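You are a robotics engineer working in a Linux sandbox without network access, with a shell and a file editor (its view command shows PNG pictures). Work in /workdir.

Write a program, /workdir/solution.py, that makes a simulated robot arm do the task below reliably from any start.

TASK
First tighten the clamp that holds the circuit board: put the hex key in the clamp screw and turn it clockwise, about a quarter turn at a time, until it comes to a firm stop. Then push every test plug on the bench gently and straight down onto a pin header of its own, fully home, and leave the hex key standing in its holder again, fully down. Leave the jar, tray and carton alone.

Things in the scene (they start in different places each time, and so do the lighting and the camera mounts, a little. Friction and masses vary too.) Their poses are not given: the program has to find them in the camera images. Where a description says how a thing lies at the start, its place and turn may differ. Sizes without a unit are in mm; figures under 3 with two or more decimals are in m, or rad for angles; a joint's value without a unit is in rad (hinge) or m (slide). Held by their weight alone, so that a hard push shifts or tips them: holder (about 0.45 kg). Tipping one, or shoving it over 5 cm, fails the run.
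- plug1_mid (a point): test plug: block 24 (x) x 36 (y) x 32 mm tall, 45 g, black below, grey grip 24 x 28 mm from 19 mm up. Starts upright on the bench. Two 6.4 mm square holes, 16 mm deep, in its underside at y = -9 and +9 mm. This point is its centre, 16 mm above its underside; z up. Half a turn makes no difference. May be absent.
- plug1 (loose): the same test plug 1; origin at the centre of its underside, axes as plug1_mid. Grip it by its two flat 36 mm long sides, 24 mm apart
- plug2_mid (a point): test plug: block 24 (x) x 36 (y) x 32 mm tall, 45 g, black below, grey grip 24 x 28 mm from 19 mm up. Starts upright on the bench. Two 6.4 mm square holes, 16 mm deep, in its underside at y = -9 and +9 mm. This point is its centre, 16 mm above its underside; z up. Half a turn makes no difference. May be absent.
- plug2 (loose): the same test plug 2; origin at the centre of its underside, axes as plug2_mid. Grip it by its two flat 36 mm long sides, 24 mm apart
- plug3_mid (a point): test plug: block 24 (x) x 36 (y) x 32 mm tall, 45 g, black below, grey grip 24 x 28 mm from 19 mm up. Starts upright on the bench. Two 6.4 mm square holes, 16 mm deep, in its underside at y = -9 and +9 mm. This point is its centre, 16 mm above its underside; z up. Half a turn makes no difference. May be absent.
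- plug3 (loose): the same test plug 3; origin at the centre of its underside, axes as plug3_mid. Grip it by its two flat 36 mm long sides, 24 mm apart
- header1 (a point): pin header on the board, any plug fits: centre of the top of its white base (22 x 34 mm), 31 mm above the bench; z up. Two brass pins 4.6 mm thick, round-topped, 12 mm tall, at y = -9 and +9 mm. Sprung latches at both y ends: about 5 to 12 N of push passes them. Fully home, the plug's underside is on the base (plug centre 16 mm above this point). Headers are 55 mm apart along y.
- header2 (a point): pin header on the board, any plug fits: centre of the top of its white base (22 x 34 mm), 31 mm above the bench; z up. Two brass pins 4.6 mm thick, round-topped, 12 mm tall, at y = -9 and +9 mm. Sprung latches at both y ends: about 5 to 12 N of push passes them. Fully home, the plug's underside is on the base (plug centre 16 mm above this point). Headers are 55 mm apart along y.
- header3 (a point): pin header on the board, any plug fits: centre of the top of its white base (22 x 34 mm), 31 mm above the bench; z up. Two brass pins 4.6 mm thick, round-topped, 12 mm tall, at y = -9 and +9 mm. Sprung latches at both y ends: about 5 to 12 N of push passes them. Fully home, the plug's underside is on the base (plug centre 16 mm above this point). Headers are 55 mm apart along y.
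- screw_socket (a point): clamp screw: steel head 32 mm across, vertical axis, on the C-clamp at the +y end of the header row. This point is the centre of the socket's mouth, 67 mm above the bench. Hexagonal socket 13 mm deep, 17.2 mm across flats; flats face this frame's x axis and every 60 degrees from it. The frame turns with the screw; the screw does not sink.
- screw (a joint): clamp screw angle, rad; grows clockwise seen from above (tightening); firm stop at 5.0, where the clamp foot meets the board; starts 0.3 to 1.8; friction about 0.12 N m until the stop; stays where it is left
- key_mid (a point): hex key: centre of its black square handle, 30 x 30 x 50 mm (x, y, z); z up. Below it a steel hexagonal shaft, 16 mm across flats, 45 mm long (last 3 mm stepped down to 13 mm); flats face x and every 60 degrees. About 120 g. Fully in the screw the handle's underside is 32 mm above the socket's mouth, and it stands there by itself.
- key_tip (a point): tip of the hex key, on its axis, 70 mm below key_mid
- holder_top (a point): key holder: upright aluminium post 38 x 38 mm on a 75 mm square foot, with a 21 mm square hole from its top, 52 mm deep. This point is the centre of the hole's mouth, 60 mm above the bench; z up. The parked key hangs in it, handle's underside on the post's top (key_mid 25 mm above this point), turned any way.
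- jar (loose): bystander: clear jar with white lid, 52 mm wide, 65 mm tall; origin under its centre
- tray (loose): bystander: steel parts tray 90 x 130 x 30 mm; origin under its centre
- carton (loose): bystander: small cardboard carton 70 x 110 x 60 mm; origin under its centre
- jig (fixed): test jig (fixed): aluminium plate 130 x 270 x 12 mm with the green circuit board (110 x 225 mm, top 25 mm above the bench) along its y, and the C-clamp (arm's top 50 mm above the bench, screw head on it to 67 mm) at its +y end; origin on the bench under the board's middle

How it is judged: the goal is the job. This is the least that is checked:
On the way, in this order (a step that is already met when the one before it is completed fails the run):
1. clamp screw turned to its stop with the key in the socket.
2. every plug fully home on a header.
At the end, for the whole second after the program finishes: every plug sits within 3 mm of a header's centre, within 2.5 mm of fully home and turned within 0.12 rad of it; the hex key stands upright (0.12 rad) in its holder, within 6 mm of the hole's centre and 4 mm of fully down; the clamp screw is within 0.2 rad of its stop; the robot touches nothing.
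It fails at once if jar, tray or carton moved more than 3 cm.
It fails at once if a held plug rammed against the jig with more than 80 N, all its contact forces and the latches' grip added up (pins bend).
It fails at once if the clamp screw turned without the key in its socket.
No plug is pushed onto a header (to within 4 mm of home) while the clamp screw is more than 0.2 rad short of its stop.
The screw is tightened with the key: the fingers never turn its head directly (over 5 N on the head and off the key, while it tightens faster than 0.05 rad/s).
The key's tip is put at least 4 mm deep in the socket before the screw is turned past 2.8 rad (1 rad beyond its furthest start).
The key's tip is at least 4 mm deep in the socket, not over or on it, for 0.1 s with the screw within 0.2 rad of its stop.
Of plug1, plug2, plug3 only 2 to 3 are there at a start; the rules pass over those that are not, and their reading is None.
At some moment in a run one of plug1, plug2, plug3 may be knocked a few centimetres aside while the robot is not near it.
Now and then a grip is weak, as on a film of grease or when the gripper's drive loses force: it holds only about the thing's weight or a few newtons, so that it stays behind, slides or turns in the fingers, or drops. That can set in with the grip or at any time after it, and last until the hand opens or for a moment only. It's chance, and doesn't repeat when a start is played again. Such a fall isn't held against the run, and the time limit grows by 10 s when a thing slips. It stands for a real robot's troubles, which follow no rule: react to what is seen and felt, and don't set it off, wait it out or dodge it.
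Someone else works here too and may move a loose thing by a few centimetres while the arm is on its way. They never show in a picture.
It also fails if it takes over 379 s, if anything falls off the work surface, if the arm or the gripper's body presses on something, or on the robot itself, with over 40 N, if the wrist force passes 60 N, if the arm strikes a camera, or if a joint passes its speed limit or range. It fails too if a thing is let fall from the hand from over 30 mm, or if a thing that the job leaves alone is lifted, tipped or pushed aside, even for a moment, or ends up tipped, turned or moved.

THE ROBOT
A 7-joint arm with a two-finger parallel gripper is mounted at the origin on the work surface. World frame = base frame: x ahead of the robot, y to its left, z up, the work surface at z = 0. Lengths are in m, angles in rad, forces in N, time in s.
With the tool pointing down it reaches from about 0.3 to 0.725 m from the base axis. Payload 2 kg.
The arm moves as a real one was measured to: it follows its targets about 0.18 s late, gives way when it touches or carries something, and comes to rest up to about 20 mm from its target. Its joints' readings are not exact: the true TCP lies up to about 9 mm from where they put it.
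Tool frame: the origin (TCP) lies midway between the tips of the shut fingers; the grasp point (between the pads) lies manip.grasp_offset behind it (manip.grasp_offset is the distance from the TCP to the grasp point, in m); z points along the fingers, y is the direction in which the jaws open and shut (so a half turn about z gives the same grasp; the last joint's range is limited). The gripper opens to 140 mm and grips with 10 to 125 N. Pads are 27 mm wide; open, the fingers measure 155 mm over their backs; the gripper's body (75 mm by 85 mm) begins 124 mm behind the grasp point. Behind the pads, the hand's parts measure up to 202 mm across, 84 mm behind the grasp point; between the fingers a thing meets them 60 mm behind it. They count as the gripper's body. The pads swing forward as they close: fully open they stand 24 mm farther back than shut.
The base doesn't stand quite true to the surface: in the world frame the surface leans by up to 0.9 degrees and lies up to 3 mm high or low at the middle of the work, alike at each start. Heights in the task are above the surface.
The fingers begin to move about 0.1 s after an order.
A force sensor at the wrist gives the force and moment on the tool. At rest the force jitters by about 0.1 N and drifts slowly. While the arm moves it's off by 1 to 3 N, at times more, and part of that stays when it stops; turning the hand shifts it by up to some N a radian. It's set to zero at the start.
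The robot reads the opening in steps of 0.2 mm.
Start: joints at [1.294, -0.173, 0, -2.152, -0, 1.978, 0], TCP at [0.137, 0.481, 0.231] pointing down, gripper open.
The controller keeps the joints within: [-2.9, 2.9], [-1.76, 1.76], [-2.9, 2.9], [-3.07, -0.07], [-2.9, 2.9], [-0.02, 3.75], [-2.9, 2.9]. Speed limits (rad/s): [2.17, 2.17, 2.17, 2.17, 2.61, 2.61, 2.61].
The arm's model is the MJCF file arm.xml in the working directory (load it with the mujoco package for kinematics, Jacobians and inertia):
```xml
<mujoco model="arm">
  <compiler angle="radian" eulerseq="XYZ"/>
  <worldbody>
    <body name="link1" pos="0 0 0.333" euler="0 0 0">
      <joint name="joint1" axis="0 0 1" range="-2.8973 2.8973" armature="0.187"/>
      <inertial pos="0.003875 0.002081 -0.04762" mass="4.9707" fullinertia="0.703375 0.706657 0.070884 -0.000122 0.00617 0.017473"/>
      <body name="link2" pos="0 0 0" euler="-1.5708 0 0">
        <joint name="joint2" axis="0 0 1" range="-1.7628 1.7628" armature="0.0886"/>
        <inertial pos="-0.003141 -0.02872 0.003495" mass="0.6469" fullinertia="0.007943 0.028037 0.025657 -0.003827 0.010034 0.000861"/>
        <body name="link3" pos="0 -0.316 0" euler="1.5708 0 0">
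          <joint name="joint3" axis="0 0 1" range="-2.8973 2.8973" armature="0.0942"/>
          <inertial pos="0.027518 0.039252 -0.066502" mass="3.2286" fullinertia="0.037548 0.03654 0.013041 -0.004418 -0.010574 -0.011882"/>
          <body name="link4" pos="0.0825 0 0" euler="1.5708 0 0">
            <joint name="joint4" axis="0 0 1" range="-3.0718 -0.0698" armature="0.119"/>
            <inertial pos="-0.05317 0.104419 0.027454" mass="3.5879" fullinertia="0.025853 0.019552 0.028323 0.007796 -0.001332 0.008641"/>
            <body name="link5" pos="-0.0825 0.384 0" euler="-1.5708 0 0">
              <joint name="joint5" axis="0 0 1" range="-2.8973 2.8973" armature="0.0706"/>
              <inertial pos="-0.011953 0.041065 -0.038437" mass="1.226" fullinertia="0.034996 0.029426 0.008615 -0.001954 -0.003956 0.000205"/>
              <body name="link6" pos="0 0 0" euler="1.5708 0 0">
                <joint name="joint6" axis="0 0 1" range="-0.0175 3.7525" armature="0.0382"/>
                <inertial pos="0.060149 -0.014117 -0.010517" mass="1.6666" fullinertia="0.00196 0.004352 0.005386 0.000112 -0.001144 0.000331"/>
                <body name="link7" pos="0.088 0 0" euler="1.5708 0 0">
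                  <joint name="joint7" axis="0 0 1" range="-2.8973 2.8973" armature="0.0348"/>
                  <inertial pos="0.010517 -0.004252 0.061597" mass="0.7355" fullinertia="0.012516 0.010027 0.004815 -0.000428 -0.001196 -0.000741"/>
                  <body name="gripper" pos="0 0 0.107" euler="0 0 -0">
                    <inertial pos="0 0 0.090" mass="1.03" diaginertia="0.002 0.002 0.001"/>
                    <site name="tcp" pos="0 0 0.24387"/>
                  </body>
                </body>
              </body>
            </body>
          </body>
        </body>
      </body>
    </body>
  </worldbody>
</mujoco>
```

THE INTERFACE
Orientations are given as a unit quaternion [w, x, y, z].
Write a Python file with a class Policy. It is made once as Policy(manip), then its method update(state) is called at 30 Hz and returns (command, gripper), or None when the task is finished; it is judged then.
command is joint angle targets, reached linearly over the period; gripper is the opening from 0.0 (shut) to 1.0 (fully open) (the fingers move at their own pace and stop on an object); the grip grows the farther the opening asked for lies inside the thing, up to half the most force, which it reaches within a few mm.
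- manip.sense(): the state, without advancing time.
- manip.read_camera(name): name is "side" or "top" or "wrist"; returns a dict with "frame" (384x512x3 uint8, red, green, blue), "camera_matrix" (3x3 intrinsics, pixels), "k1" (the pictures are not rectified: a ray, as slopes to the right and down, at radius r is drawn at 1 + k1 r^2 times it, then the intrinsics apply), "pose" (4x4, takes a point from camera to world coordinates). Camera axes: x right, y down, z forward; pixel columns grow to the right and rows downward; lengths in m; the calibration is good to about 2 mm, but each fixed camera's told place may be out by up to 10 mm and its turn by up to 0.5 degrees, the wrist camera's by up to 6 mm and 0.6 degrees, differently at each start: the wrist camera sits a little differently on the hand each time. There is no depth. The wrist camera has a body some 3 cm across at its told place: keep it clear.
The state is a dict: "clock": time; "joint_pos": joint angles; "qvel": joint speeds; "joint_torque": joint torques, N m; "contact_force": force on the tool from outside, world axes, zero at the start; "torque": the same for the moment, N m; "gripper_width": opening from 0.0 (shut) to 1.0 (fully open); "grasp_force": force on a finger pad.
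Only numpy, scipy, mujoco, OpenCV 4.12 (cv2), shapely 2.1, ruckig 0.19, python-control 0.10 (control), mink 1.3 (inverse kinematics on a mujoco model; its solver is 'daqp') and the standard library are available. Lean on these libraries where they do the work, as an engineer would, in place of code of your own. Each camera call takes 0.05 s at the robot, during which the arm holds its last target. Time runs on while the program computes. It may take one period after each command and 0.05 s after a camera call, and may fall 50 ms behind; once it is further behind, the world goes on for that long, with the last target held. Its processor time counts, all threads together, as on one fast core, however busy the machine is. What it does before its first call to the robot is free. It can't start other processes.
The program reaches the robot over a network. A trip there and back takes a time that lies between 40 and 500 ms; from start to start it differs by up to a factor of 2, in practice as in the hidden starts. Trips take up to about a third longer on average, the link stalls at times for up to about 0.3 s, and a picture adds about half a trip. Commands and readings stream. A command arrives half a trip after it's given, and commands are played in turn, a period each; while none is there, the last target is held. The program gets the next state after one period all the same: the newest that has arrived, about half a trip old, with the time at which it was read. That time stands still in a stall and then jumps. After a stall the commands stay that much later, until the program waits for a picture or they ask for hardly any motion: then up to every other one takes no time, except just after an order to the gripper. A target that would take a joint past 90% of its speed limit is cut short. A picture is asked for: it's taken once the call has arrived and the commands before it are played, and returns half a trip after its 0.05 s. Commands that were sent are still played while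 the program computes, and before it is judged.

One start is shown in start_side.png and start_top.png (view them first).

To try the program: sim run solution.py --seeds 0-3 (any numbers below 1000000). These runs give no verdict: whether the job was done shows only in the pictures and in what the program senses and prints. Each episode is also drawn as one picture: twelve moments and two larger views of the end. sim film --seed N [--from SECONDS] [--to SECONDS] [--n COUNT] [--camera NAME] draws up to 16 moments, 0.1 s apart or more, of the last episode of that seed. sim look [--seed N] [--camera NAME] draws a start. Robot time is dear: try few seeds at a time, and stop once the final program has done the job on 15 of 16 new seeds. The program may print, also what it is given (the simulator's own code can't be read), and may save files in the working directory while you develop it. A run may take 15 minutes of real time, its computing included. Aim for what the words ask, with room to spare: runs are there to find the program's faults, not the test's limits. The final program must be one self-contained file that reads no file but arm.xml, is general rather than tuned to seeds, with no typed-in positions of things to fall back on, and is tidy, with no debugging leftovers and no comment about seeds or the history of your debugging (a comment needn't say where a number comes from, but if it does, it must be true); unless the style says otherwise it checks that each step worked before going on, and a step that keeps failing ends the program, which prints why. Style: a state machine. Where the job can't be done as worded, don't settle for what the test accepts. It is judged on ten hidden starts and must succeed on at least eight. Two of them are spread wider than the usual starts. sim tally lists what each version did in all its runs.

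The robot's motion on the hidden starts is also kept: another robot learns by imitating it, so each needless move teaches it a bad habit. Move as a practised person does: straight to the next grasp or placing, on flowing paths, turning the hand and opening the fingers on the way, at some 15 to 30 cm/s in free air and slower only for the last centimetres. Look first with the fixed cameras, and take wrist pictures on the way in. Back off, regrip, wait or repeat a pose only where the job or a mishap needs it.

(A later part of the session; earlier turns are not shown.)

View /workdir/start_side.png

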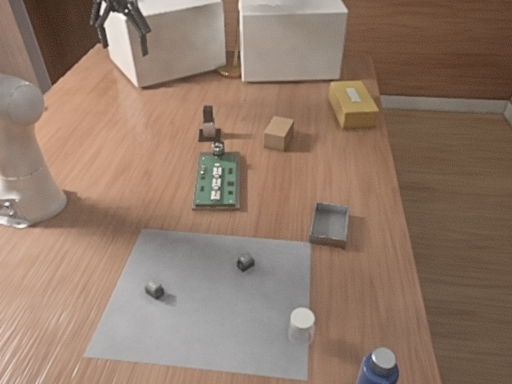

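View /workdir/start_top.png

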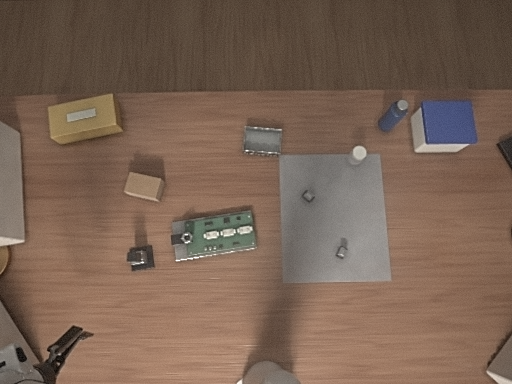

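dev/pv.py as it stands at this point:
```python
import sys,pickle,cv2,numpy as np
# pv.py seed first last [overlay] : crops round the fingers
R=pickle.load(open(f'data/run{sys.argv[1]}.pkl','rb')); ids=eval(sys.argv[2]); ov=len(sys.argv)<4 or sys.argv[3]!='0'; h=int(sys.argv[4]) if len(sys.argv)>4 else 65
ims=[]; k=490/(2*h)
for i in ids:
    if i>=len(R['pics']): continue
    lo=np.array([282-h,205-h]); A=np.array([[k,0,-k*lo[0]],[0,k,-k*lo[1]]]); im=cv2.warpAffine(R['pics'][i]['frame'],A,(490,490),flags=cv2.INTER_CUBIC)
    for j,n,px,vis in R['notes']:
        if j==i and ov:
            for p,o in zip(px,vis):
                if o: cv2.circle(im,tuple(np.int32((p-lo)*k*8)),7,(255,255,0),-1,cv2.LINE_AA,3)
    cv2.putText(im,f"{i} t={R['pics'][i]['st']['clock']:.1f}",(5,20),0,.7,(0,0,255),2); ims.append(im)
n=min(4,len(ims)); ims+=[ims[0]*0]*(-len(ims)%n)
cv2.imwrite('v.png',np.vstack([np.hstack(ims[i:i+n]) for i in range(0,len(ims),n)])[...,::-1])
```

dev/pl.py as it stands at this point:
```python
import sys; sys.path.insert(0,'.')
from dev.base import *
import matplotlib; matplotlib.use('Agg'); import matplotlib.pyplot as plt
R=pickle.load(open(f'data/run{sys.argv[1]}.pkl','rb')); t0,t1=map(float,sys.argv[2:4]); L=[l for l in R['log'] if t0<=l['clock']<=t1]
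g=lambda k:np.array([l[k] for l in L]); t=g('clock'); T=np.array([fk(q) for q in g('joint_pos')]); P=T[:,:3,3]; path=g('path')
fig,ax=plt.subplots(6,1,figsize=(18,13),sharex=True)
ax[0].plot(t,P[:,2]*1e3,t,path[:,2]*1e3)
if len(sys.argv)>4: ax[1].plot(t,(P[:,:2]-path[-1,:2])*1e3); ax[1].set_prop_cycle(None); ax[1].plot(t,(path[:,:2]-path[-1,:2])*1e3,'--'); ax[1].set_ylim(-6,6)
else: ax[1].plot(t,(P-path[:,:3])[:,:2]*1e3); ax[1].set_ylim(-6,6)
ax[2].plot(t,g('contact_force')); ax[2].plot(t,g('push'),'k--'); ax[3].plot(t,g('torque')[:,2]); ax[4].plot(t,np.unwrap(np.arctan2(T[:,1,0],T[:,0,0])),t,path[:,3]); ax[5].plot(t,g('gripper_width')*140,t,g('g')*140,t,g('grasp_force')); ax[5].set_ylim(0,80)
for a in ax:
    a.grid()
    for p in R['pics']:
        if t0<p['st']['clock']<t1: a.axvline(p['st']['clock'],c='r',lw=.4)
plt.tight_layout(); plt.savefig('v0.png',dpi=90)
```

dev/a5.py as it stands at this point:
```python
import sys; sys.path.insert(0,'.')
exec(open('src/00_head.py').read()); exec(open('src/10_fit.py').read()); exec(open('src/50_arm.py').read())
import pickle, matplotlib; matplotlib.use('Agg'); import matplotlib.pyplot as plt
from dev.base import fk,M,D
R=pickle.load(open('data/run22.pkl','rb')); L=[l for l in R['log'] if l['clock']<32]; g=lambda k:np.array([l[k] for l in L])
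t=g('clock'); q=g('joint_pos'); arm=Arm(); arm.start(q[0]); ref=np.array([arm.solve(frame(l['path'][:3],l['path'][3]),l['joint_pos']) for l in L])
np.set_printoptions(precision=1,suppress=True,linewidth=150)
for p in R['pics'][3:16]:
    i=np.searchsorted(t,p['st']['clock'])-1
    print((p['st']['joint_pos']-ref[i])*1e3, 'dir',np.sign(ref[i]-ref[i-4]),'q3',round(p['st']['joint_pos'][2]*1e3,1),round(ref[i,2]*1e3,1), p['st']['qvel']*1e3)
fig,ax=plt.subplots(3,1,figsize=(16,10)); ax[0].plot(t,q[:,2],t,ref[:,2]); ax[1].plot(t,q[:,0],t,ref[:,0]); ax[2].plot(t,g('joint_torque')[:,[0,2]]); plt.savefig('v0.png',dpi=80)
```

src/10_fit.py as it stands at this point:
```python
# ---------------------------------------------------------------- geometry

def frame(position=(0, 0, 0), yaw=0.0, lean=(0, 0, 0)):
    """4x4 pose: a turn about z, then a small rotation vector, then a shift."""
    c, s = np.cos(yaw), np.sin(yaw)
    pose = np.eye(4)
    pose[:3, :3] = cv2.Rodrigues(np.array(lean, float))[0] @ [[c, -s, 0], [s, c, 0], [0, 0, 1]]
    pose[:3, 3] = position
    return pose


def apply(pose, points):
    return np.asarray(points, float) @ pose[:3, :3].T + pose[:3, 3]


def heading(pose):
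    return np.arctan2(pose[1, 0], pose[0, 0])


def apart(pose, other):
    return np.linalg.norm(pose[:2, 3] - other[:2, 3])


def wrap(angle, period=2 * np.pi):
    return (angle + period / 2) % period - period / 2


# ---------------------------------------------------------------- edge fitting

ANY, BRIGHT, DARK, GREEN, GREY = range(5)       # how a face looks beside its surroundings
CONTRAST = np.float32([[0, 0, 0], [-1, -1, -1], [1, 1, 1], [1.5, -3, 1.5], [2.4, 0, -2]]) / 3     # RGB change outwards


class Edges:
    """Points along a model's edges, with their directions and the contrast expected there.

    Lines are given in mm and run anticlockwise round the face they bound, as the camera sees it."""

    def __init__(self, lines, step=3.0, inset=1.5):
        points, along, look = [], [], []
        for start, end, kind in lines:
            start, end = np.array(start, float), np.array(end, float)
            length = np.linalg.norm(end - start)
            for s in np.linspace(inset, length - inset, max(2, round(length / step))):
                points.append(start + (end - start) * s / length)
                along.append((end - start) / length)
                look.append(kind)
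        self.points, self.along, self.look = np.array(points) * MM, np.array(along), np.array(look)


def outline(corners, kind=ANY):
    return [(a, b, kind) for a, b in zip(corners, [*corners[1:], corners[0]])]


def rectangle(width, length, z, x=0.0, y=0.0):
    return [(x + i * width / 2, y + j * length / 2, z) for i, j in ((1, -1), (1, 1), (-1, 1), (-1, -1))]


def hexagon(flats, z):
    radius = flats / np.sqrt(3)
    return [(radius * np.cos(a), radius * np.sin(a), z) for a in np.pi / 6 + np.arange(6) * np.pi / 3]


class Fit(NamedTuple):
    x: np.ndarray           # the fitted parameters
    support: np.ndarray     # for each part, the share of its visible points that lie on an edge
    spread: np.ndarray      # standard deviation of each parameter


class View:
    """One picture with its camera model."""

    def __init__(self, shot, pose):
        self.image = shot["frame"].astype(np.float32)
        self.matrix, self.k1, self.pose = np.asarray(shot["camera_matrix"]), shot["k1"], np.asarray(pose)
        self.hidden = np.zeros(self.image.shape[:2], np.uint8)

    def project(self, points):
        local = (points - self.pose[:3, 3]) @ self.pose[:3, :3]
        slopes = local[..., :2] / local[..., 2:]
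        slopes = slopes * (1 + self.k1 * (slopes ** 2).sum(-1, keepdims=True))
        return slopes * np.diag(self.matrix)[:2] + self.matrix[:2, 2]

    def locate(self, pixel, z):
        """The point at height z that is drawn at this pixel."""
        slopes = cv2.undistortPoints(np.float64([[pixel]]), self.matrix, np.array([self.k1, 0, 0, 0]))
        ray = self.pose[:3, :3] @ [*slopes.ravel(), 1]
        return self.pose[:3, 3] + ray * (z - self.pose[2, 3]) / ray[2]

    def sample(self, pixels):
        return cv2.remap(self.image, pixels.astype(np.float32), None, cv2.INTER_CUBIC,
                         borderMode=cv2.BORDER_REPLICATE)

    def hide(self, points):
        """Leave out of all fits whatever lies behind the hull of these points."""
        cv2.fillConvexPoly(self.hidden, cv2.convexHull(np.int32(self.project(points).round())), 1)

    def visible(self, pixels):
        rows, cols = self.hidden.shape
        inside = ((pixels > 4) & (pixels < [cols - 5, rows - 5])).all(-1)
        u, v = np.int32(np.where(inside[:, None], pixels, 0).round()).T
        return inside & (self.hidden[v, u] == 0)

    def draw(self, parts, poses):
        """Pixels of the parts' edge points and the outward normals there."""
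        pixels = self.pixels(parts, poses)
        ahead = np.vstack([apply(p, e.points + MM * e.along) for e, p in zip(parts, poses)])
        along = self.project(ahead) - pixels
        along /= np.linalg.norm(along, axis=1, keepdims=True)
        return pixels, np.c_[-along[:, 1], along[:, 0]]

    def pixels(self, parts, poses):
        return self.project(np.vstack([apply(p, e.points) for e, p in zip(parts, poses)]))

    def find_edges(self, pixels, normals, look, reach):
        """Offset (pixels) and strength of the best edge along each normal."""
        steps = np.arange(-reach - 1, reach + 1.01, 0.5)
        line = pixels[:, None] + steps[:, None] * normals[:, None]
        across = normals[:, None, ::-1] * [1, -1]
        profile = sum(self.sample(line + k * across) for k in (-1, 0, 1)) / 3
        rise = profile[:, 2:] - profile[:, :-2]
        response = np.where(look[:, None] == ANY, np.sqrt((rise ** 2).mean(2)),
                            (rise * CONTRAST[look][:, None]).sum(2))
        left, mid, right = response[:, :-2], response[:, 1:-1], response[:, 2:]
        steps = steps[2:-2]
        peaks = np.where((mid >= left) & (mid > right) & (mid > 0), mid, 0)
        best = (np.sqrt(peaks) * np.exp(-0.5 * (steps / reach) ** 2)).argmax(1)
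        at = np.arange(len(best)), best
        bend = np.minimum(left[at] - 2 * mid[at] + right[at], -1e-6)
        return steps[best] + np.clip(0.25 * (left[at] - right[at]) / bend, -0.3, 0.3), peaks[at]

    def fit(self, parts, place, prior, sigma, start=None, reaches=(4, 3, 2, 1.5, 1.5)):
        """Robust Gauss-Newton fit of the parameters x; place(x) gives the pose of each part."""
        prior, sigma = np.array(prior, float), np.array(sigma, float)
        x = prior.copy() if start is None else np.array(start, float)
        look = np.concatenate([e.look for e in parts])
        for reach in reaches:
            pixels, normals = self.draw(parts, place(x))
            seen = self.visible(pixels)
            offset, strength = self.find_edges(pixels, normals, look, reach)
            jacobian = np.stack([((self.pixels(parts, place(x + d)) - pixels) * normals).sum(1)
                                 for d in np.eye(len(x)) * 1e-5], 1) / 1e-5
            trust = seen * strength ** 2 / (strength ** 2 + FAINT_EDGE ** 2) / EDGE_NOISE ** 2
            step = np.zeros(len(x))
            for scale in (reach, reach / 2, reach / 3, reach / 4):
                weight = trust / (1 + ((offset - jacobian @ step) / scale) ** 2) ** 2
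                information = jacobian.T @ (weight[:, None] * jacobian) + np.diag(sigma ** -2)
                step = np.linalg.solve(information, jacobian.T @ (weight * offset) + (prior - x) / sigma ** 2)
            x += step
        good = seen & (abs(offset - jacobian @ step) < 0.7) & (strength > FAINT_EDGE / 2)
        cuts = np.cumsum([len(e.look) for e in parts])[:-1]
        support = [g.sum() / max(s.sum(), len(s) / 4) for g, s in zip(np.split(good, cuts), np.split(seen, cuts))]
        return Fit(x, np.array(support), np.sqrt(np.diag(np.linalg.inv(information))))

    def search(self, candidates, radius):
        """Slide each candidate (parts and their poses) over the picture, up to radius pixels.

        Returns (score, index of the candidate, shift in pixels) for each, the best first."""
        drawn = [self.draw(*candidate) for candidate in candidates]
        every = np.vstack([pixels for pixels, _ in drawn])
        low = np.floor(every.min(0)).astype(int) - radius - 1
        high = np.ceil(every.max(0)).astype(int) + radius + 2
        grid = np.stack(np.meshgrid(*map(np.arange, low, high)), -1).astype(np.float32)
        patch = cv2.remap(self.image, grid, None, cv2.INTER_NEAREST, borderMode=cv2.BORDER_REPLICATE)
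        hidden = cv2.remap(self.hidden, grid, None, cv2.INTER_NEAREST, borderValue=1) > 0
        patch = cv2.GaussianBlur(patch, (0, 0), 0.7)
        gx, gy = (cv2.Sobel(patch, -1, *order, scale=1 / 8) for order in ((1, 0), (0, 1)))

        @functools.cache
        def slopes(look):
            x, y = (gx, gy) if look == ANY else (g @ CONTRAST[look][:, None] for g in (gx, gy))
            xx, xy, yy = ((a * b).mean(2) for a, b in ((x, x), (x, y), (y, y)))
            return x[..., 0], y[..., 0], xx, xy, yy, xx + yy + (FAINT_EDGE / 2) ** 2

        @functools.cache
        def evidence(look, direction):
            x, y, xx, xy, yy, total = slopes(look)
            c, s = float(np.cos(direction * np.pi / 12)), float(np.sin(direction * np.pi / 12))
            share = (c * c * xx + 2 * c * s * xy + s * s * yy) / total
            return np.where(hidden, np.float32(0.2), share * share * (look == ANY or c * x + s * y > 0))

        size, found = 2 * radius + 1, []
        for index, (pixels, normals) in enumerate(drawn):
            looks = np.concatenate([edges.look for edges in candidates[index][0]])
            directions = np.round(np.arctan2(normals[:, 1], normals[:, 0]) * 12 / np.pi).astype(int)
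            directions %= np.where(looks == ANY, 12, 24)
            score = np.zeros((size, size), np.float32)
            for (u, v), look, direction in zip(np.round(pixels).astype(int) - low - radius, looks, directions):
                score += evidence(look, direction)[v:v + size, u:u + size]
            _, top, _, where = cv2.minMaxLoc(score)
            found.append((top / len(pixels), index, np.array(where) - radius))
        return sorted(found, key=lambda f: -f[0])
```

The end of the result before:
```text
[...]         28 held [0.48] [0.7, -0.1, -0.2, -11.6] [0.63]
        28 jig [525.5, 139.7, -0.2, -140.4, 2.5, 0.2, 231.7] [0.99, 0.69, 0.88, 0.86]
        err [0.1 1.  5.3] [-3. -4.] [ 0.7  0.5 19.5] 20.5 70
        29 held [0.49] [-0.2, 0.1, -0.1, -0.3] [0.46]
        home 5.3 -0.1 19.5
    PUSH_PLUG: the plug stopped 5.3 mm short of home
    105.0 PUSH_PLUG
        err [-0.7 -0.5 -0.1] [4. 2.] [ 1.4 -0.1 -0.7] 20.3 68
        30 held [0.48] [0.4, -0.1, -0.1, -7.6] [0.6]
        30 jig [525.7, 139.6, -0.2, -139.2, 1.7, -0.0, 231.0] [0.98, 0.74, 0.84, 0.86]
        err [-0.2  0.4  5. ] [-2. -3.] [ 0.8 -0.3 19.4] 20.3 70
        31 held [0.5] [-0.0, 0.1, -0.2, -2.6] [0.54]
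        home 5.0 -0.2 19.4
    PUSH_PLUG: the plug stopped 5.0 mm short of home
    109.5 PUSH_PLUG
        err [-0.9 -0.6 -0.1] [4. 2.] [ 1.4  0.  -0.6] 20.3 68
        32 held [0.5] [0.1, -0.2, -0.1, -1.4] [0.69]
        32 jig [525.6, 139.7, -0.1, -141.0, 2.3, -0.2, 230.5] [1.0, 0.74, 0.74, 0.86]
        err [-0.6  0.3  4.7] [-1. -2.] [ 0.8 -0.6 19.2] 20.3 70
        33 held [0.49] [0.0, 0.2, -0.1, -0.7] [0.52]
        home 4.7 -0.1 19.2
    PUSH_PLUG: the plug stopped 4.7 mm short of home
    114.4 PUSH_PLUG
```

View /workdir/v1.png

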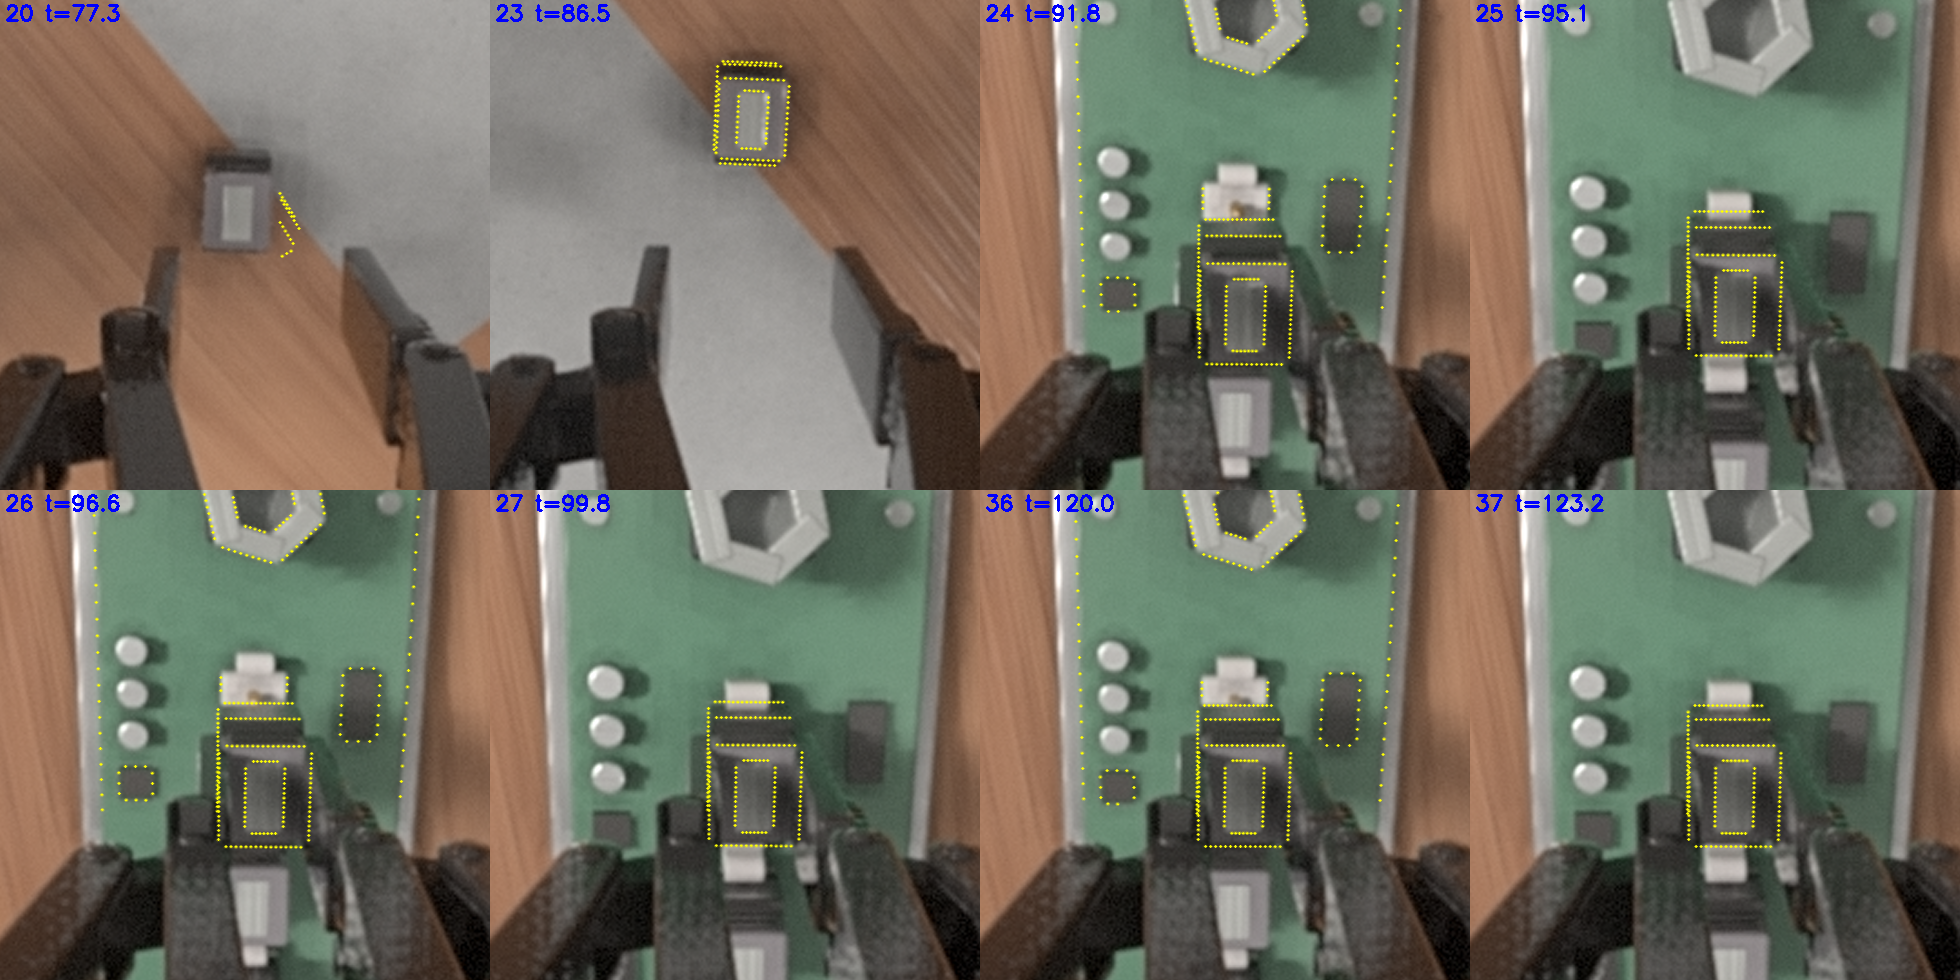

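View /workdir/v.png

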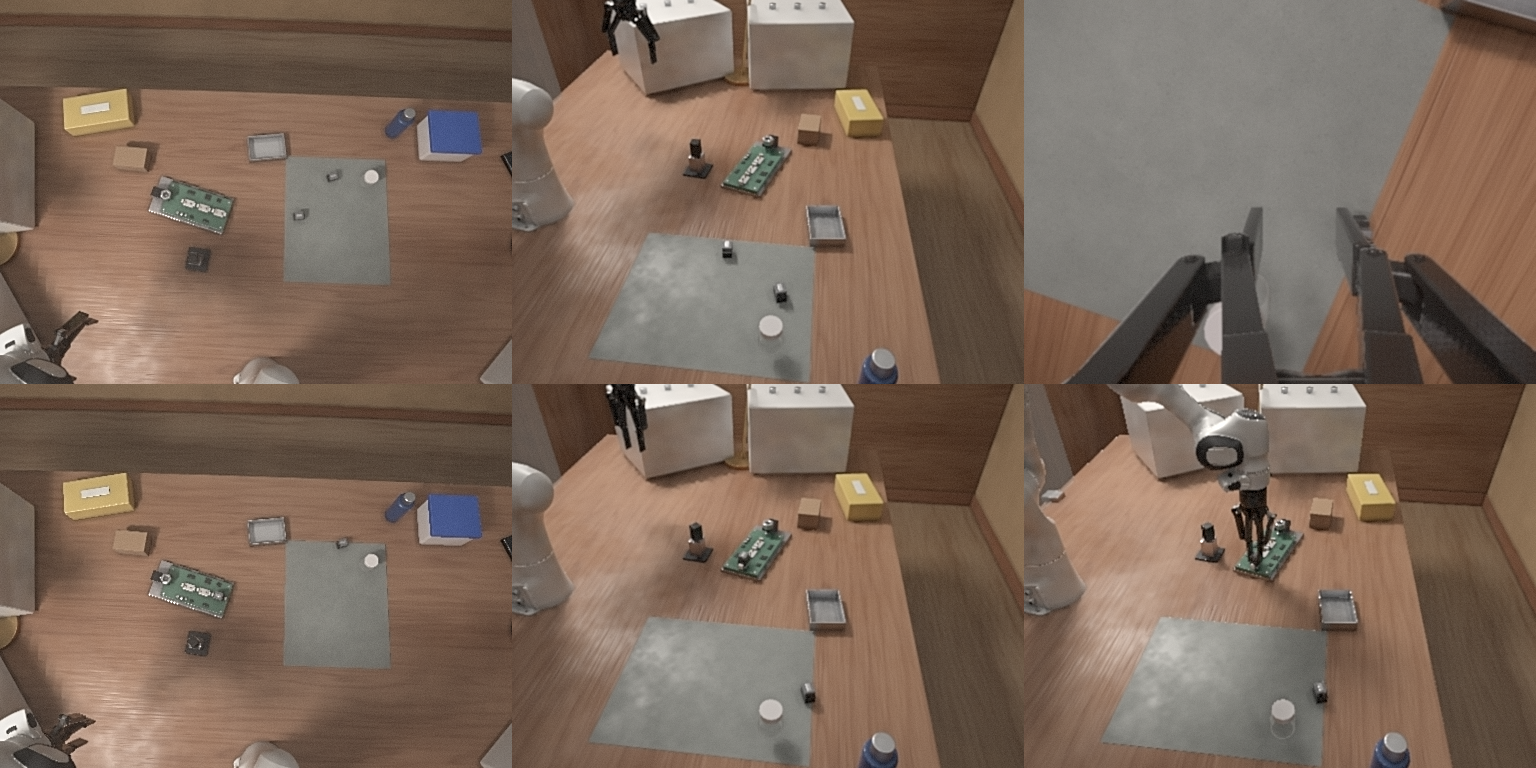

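```bash
cd /workdir; python dev/pv.py 11 '[4,7,8,9,10,12,14,15,16,17]' 1 90; cp v.png v1.png; python dev/pl.py 11 20 50; grep -v follow data/run11.txt | sed -n 15,70p
```

View /workdir/v1.png

View /workdir/v0.png

```text
        5 jig [526.7, 165.3, 0.1, -276.1, 0.3, 1.2, 450.6] [0.88, 0.82, 0.69, 1.0, 1.0, 1.0]
        err [ 0.1 -0.1  0.7] [-1.  0.] [ 0.3 -0.2 -0.4] 28.3 62
        6 held [0.68] [0.0, 0.0, 0.2, 4.5] [0.84]
        depth 13.2 [-0.1 -0.5]
    11.0 TURN_SCREW
        torque 0.152 0.174 28.3
    13.5 REGRIP_KEY
    16.2 TURN_SCREW
        torque 0.141 0.166 28.3
    18.5 REGRIP_KEY
    21.3 TURN_SCREW
        stop 3.73 [3.36 4.4 ]
        err [ 0.5 -0.2  1.4] [-1.  0.] [ 0.5 -0.4  0. ] 29.9 8
        7 jig [526.8, 165.6, -0.2, -279.2, 0.8, -0.4, 246.7] [0.67, 0.69, 0.64, 0.0, 1.0, 1.0]
        short 0.011
    25.3 WITHDRAW_KEY
    25.6 PARK_KEY
        err [-0.3 -0.5  0.6] [ 1. -1.] [ 0.  -0.3 -0.9] 26.1 68
        moved? 0.22 0.63 [-0.0096  0.     -0.012   0.08  ]
        8 held [0.63 0.6 ] [-9.0, -0.0, -15.7, 100.8] [0.76, 0.22]
        8 holder [483.4, 416.8, 0.0, 1281.5, 0.1, 0.7, 0.0] [0.95, 0.98]
        err [ 1.7  1.5 -0.2] [ -9. -10.] [-1.3 -1.4 10.4] 26.1 69
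        9 held [0.75] [-0.1, -0.0, -0.1, 4.3] [0.73]
        proud 55.0
    PARK_KEY: the key stands 55 mm proud of the holder
    29.0 PARK_KEY
        err [-0.2  0.8  0.1] [-0. -0.] [-0.4  0.1 -0.8] 26.1 68
        10 held [0.55 0.5 ] [-0.7, 0.0, 0.2, 24.5] [0.87, 0.59]
        10 holder [483.4, 416.9, 0.0, 1282.3, 0.0, 0.5, 0.0] [0.89, 0.94]
        err [ 1.6  1.5 -0.3] [ -9. -10.] [-1.5 -1.5 11. ] 26.1 69
        11 held [0.8] [0.2, -0.0, -0.1, -4.7] [0.87]
        proud 55.5
    PARK_KEY: the key stands 55 mm proud of the holder
    31.7 PARK_KEY
        err [-0.2  0.6  0.2] [-0. -0.] [-0.2 -0.  -1. ] 26.1 68
        12 held [0.57 0.51] [-0.8, 0.2, 0.3, 22.1] [0.89, 0.85]
        12 holder [483.4, 417.0, 0.0, 1282.6, 0.0, 0.4, 0.0] [0.94, 0.94]
        err [ 1.3  1.3 -0.5] [-8. -9.] [-1.8 -1.5 11.3] 26.1 69
        13 held [0.82] [-0.2, 0.0, 0.2, 4.2] [0.91]
        proud 56.3
    PARK_KEY: the key stands 56 mm proud of the holder
    34.5 PARK_KEY
        err [ 0.4  1.1 -0.2] [-0.  1.] [-0.2  0.3 -0.8] 26.1 68
        14 held [0.46 0.42] [-0.9, 0.2, 0.2, 24.4] [0.44, 0.7]
        14 holder [483.4, 417.0, 0.0, 1280.0, -0.0, 0.4, 0.0] [0.9, 0.94]
        err [ 0.2 -0.2 -0.8] [-5. -8.] [-1.6 -1.1  9.7] 26.1 69
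        15 held [0.77] [-0.6, -0.0, 0.1, 11.7] [0.49]
        proud 53.8
    PARK_KEY: the key stands 54 mm proud of the holder
    37.4 PARK_KEY
        err [-0.6  0.1  0.5] [0. 1.] [-0.2  0.  -1. ] 26.1 68
        moved? 0.4 0.74 [ 0.0084  0.     -0.012  -0.16  ]
        16 held [0.73 0.74] [9.3, 0.0, -10.7, -174.2] [0.76, 0.27]
        16 holder [483.4, 416.3, -0.0, 1281.9, 0.0, 0.1, 0.0] [0.91, 0.96]
        err [-0.3 -0.3  1.5] [0. 0.] [-0.3 -0.8 -0. ] 26.1 68
        17 held [0.6] [-0.0, 0.0, 0.1, -1.8] [0.82]
```

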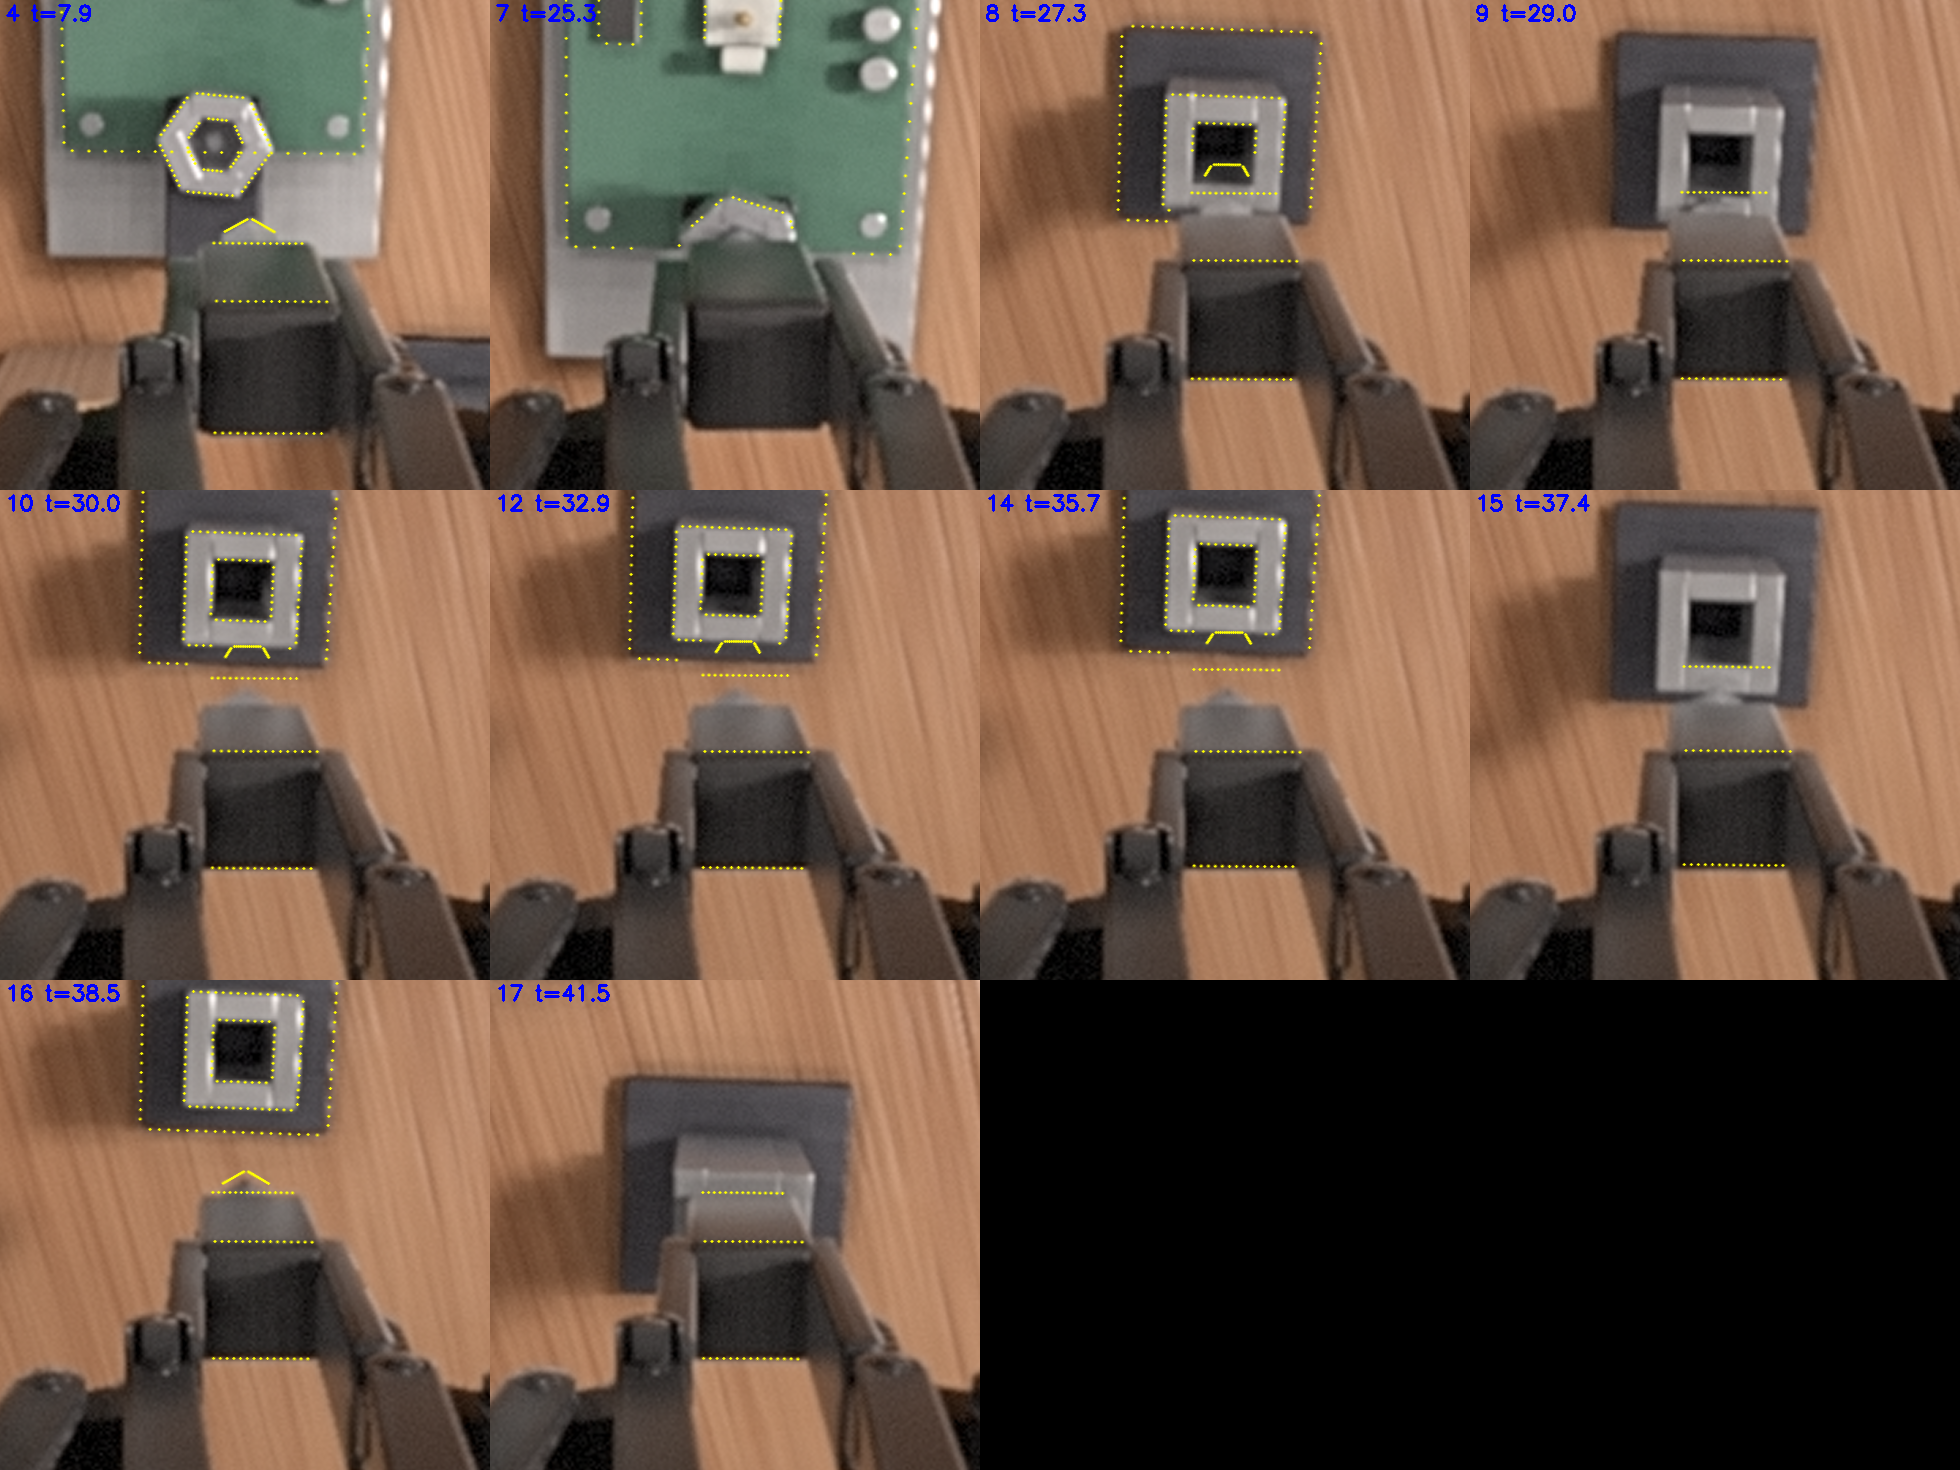

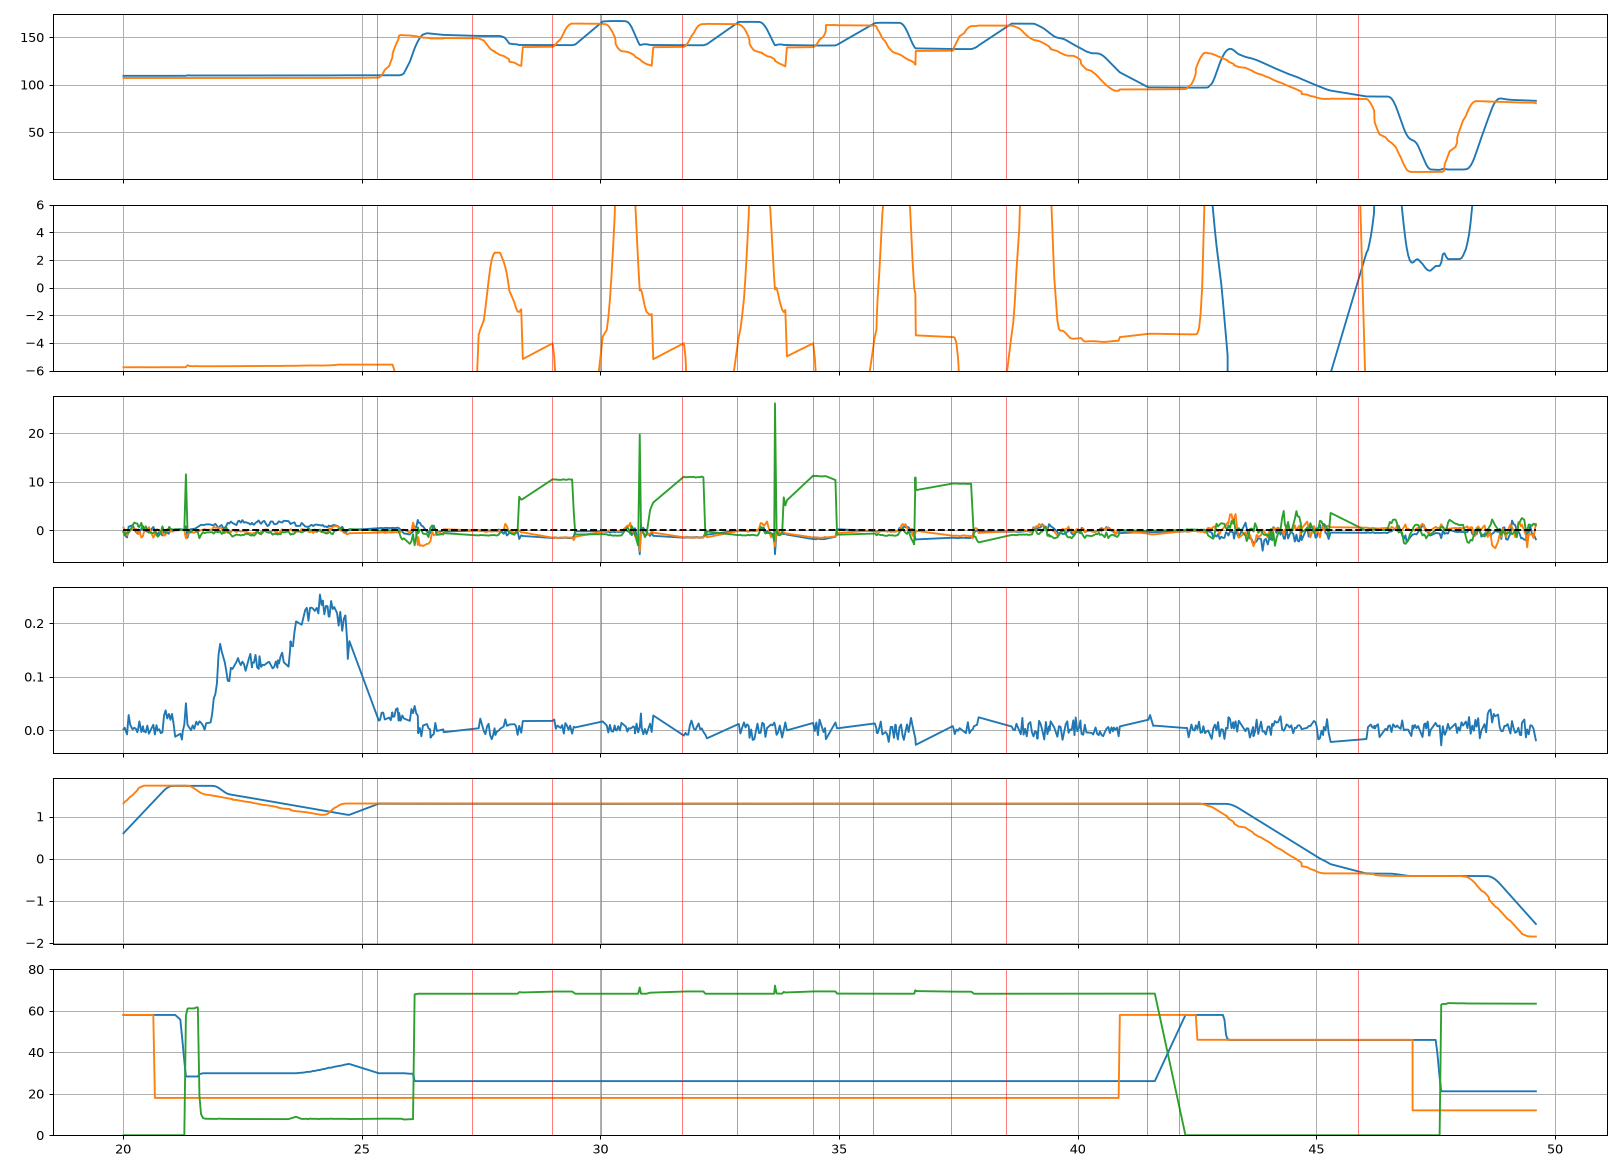

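```bash
cd /workdir; python - <<'P'
s=open('src/10_fit.py').read()
s=s.replace('''        slopes = local[..., :2] / local[..., 2:]
        slopes = slopes * (1 + self.k1 * (slopes ** 2).sum(-1, keepdims=True))
''','''        slopes = local[..., :2] / np.maximum(local[..., 2:], 0.02)
        slopes = slopes * (1 + self.k1 * np.minimum((slopes ** 2).sum(-1, keepdims=True), 1))
''')
open('src/10_fit.py','w').write(s)
P
cat > dev/d1.py <<'P'
from dev.v import *
import itertools
for s in [2,3,4,5,6,7,8,9,10,11,12,13,14,15]:
    R,V=load(s)
    if s==2: print([(p['k1'],np.diag(p['camera_matrix'])) for p in R['pics'][:3]])
    out=[]
    for i,v in V.items():
        w=v.st['gripper_width']*140
        if w>32 or not any(j==i and n.startswith('held') for j,n,_,_ in R['notes']): continue
        v.hidden[:]=0
        key=w>25
        held=frame((0,0,-.053)) if key else frame((0,0,-.0085),np.pi/2)
        parts=[HELD_HANDLE,CORNER_AHEAD] if key else [plug_edges(v,v.hand@held,1.5)]
        place=lambda x:[v.hand@frame(x[:3],0,(0,x[3],0))@held]*len(parts)
        zs=np.arange(-.039 if key else -.021,.03,.0015)
        f=v.search([(parts,place([0,0,z,0])) for z in zs],2)
        sc0=[a for a,k,_ in f if abs(zs[k])<1e-4][0]
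        z=zs[f[0][1]]
        fit=v.fit(parts,place,[0,0,z,0],[.001,.0004,.005,.005],reaches=(3,2,1.5,1.5))
        out.append(f"{'K' if key else 'P'}{i}: {sc0:.2f}/{f[0][0]:.2f}@{z*1e3:.0f} x{fit.x[0]*1e3:.1f} z{fit.x[2]*1e3:.1f}")
    print(s,' | '.join(out))
P
python -m dev.d1
```

```text
[(-0.036511689737701816, array([361.6, 361.6,   1. ])), (0.05398136203885456, array([436.58, 436.58,   1.  ])), (-0.04694603099178757, array([360.15, 360.15,   1.  ]))]
2 K4: 0.66/0.67@-1 x-1.3 z0.6 | K6: 0.54/0.63@-6 x-0.4 z-1.1 | K8: 0.68/0.78@-6 x-0.5 z-0.4 | K9: 0.43/0.43@0 x-1.4 z1.0 | P11: 0.55/0.55@0 x1.6 z-0.3 | P12: 0.58/0.58@0 x1.3 z0.3 | P14: 0.59/0.60@2 x1.4 z-0.8 | P15: 0.54/0.55@2 x1.8 z-2.2
3 K4: 0.62/0.63@-4 x-0.6 z0.1 | K6: 0.55/0.62@-6 x-0.6 z-4.9 | K8: 0.59/0.59@-1 x-1.3 z1.7 | K9: 0.42/0.42@0 x-0.1 z-1.7 | P11: 0.56/0.59@-1 x-0.7 z-0.4 | P12: 0.57/0.59@-6 x-0.7 z-0.2 | P14: 0.66/0.67@-3 x0.4 z0.4 | P15: 0.53/0.53@0 x1.2 z-0.1 | P17: 0.53/0.54@-1 x0.1 z-0.6
4 K4: 0.77/0.77@0 x-1.3 z2.6 | K6: 0.68/0.69@-3 x0.1 z0.1 | K8: 0.64/0.64@0 x-0.3 z1.5 | K9: 0.48/0.49@2 x-0.8 z1.9 | P11: 0.55/0.56@2 x0.7 z1.7 | P12: 0.60/0.60@0 x-0.2 z2.7 | P14: 0.51/0.54@2 x2.4 z-0.8 | P15: 0.48/0.54@2 x1.8 z0.3 | P17: 0.55/0.57@-3 x1.4 z-2.3 | P18: 0.52/0.53@-3 x1.1 z-1.5
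5 K4: 0.82/0.84@-3 x-1.2 z1.5 | K6: 0.68/0.68@-3 x-1.7 z2.0 | K8: 0.62/0.68@-3 x-1.3 z2.2 | K10: 0.41/0.43@-3 x0.7 z-4.1 | K11: 0.38/0.38@0 x-0.9 z0.9 | P13: 0.60/0.60@0 x1.4 z-0.5 | P14: 0.61/0.61@0 x1.6 z-1.5 | P16: 0.51/0.58@-9 x0.1 z-6.0 | P17: 0.57/0.61@-4 x-0.9 z-1.4
6 K4: 0.72/0.74@-3 x-0.9 z1.0 | K6: 0.61/0.67@-3 x0.6 z-1.4 | K8: 0.71/0.72@-4 x-1.1 z0.3 | K9: 0.49/0.49@-3 x-1.5 z0.4 | P12: 0.53/0.56@-1 x1.0 z-0.7 | P13: 0.51/0.52@-1 x1.2 z-1.6 | P16: 0.51/0.55@2 x0.7 z-0.6 | P17: 0.48/0.53@-4 x1.3 z-6.8
7 K4: 0.61/0.63@-6 x-0.9 z0.8 | K6: 0.52/0.61@-4 x-0.2 z-0.7 | K8: 0.79/0.85@-6 x-0.4 z-2.5 | K9: 0.48/0.50@-1 x-0.6 z-2.3 | P11: 0.58/0.60@-3 x0.5 z0.6 | P12: 0.55/0.59@-3 x0.7 z-0.8 | P14: 0.63/0.63@0 x1.0 z-1.7 | P15: 0.55/0.56@-3 x-2.0 z4.5
8 K4: 0.74/0.79@-3 x0.0 z-0.5 | K6: 0.59/0.63@-3 x0.3 z-0.4 | K8: 0.60/0.71@-4 x-0.7 z-2.4 | K9: 0.36/0.45@-3 x-1.3 z-1.3 | P11: 0.59/0.60@2 x1.5 z-0.8 | P12: 0.56/0.57@2 x-1.1 z4.8 | P14: 0.65/0.68@-4 x0.2 z-0.3 | P15: 0.59/0.60@2 x0.1 z0.8
9 K4: 0.62/0.65@-1 x-0.7 z1.7 | K6: 0.65/0.68@-1 x-0.1 z0.5 | K8: 0.50/0.50@0 x0.3 z-0.1 | K9: 0.49/0.50@3 x0.0 z0.4 | P11: 0.46/0.49@-1 x0.9 z0.4 | P12: 0.45/0.48@-1 x0.2 z2.1 | P14: 0.40/0.42@-3 x1.6 z-3.3 | P15: 0.45/0.48@-1 x3.2 z-8.6 | P17: 0.44/0.44@0 x1.1 z-2.3 | P18: 0.30/0.39@5 x2.2 z0.7
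10 K4: 0.60/0.67@-6 x-1.1 z-1.2 | K6: 0.55/0.64@-7 x-0.1 z-2.3 | K8: 0.91/0.91@0 x0.5 z-2.0 | K9: 0.66/0.66@2 x-0.3 z-1.1 | P11: 0.66/0.67@2 x1.3 z-0.6 | P12: 0.64/0.67@3 x1.2 z-0.6 | P14: 0.64/0.65@3 x2.7 z-3.3 | P15: 0.58/0.60@-1 x1.8 z-1.0 | P17: 0.60/0.61@-4 x1.3 z-2.7 | P18: 0.54/0.57@-4 x0.6 z-1.1
11 K4: 0.67/0.71@-1 x-0.7 z0.7 | K6: 0.62/0.68@-4 x-0.6 z0.6 | K8: 0.16/0.61@-33 x-0.7 z-27.6 | K9: 0.07/0.67@-27 x-0.5 z-28.2 | K10: 0.13/0.67@-33 x-0.7 z-28.2 | K11: 0.09/0.65@-27 x-0.2 z-28.9 | K12: 0.11/0.66@-33 x-0.7 z-28.3 | K13: 0.08/0.62@-27 x-0.7 z-28.0 | K14: 0.12/0.70@-33 x-0.6 z-28.7 | K15: 0.11/0.61@-27 x-1.4 z-26.8 | K16: 0.09/0.73@-33 x0.1 z-29.3 | K17: 0.09/0.45@-27 x-1.4 z-27.1 | P20: 0.57/0.58@-1 x0.9 z-1.9 | P21: 0.52/0.54@2 x0.8 z-1.5 | P24: 0.57/0.59@2 x0.7 z-0.2 | P25: 0.52/0.55@2 x0.6 z0.7
12 K4: 0.81/0.83@-1 x-0.4 z-0.5 | K6: 0.65/0.73@-4 x0.6 z-1.8 | K9: 0.88/0.89@-3 x0.7 z-2.9 | K10: 0.56/0.57@-4 x0.3 z-2.3 | P13: 0.66/0.67@-1 x0.9 z-0.4 | P14: 0.62/0.63@-1 x1.1 z-1.2 | P17: 0.56/0.59@-3 x1.8 z-4.0 | P18: 0.61/0.63@-3 x0.7 z-0.2 | P21: 0.59/0.62@2 x0.3 z2.4 | P22: 0.62/0.63@-1 x1.2 z-1.0
13 K4: 0.67/0.67@0 x-0.8 z-0.6 | K6: 0.68/0.70@-6 x0.1 z-1.5 | K9: 0.59/0.59@0 x-0.2 z-1.0 | K10: 0.54/0.54@2 x-0.3 z-0.7 | P13: 0.55/0.55@0 x0.7 z0.8 | P14: 0.55/0.56@-1 x0.1 z2.2 | P17: 0.55/0.55@0 x-0.1 z1.0 | P18: 0.53/0.54@-3 x-0.0 z0.9 | P24: 0.52/0.52@-1 x1.7 z-2.5 | P25: 0.46/0.53@-7 x0.7 z-5.6 | P26: 0.48/0.53@-9 x1.7 z-9.1 | P27: 0.45/0.53@-7 x0.7 z-5.6 | P28: 0.47/0.55@-7 x1.7 z-8.9 | P29: 0.45/0.52@-7 x0.7 z-5.6 | P30: 0.48/0.54@-9 x1.8 z-9.5 | P31: 0.45/0.52@-7 x0.5 z-5.1 | P32: 0.47/0.54@-9 x1.4 z-8.4 | P33: 0.45/0.52@-7 x0.6 z-5.3 | P34: 0.48/0.54@-9 x1.4 z-8.3 | P35: 0.46/0.53@-7 x0.7 z-5.6 | P36: 0.48/0.54@-9 x1.6 z-8.7 | P37: 0.46/0.53@-6 x0.7 z-5.4
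14 K4: 0.62/0.64@-3 x-0.2 z0.1 | K6: 0.56/0.61@-4 x-0.3 z0.2 | K8: 0.54/0.54@-1 x-0.6 z1.5 | K9: 0.44/0.44@0 x1.4 z-3.0 | P12: 0.46/0.47@3 x1.3 z0.7 | P13: 0.43/0.45@3 x1.8 z-0.6 | P16: 0.40/0.42@-1 x1.7 z-2.0 | P17: 0.43/0.43@0 x-1.2 z5.0
15 K4: 0.71/0.79@-4 x-0.4 z0.9 | K6: 0.65/0.67@-1 x0.3 z0.1 | K8: 0.60/0.60@-3 x-0.2 z0.5 | K9: 0.62/0.65@3 x-0.8 z1.4 | P12: 0.68/0.68@-1 x0.3 z-1.9 | P13: 0.66/0.66@0 x0.3 z-1.8
```

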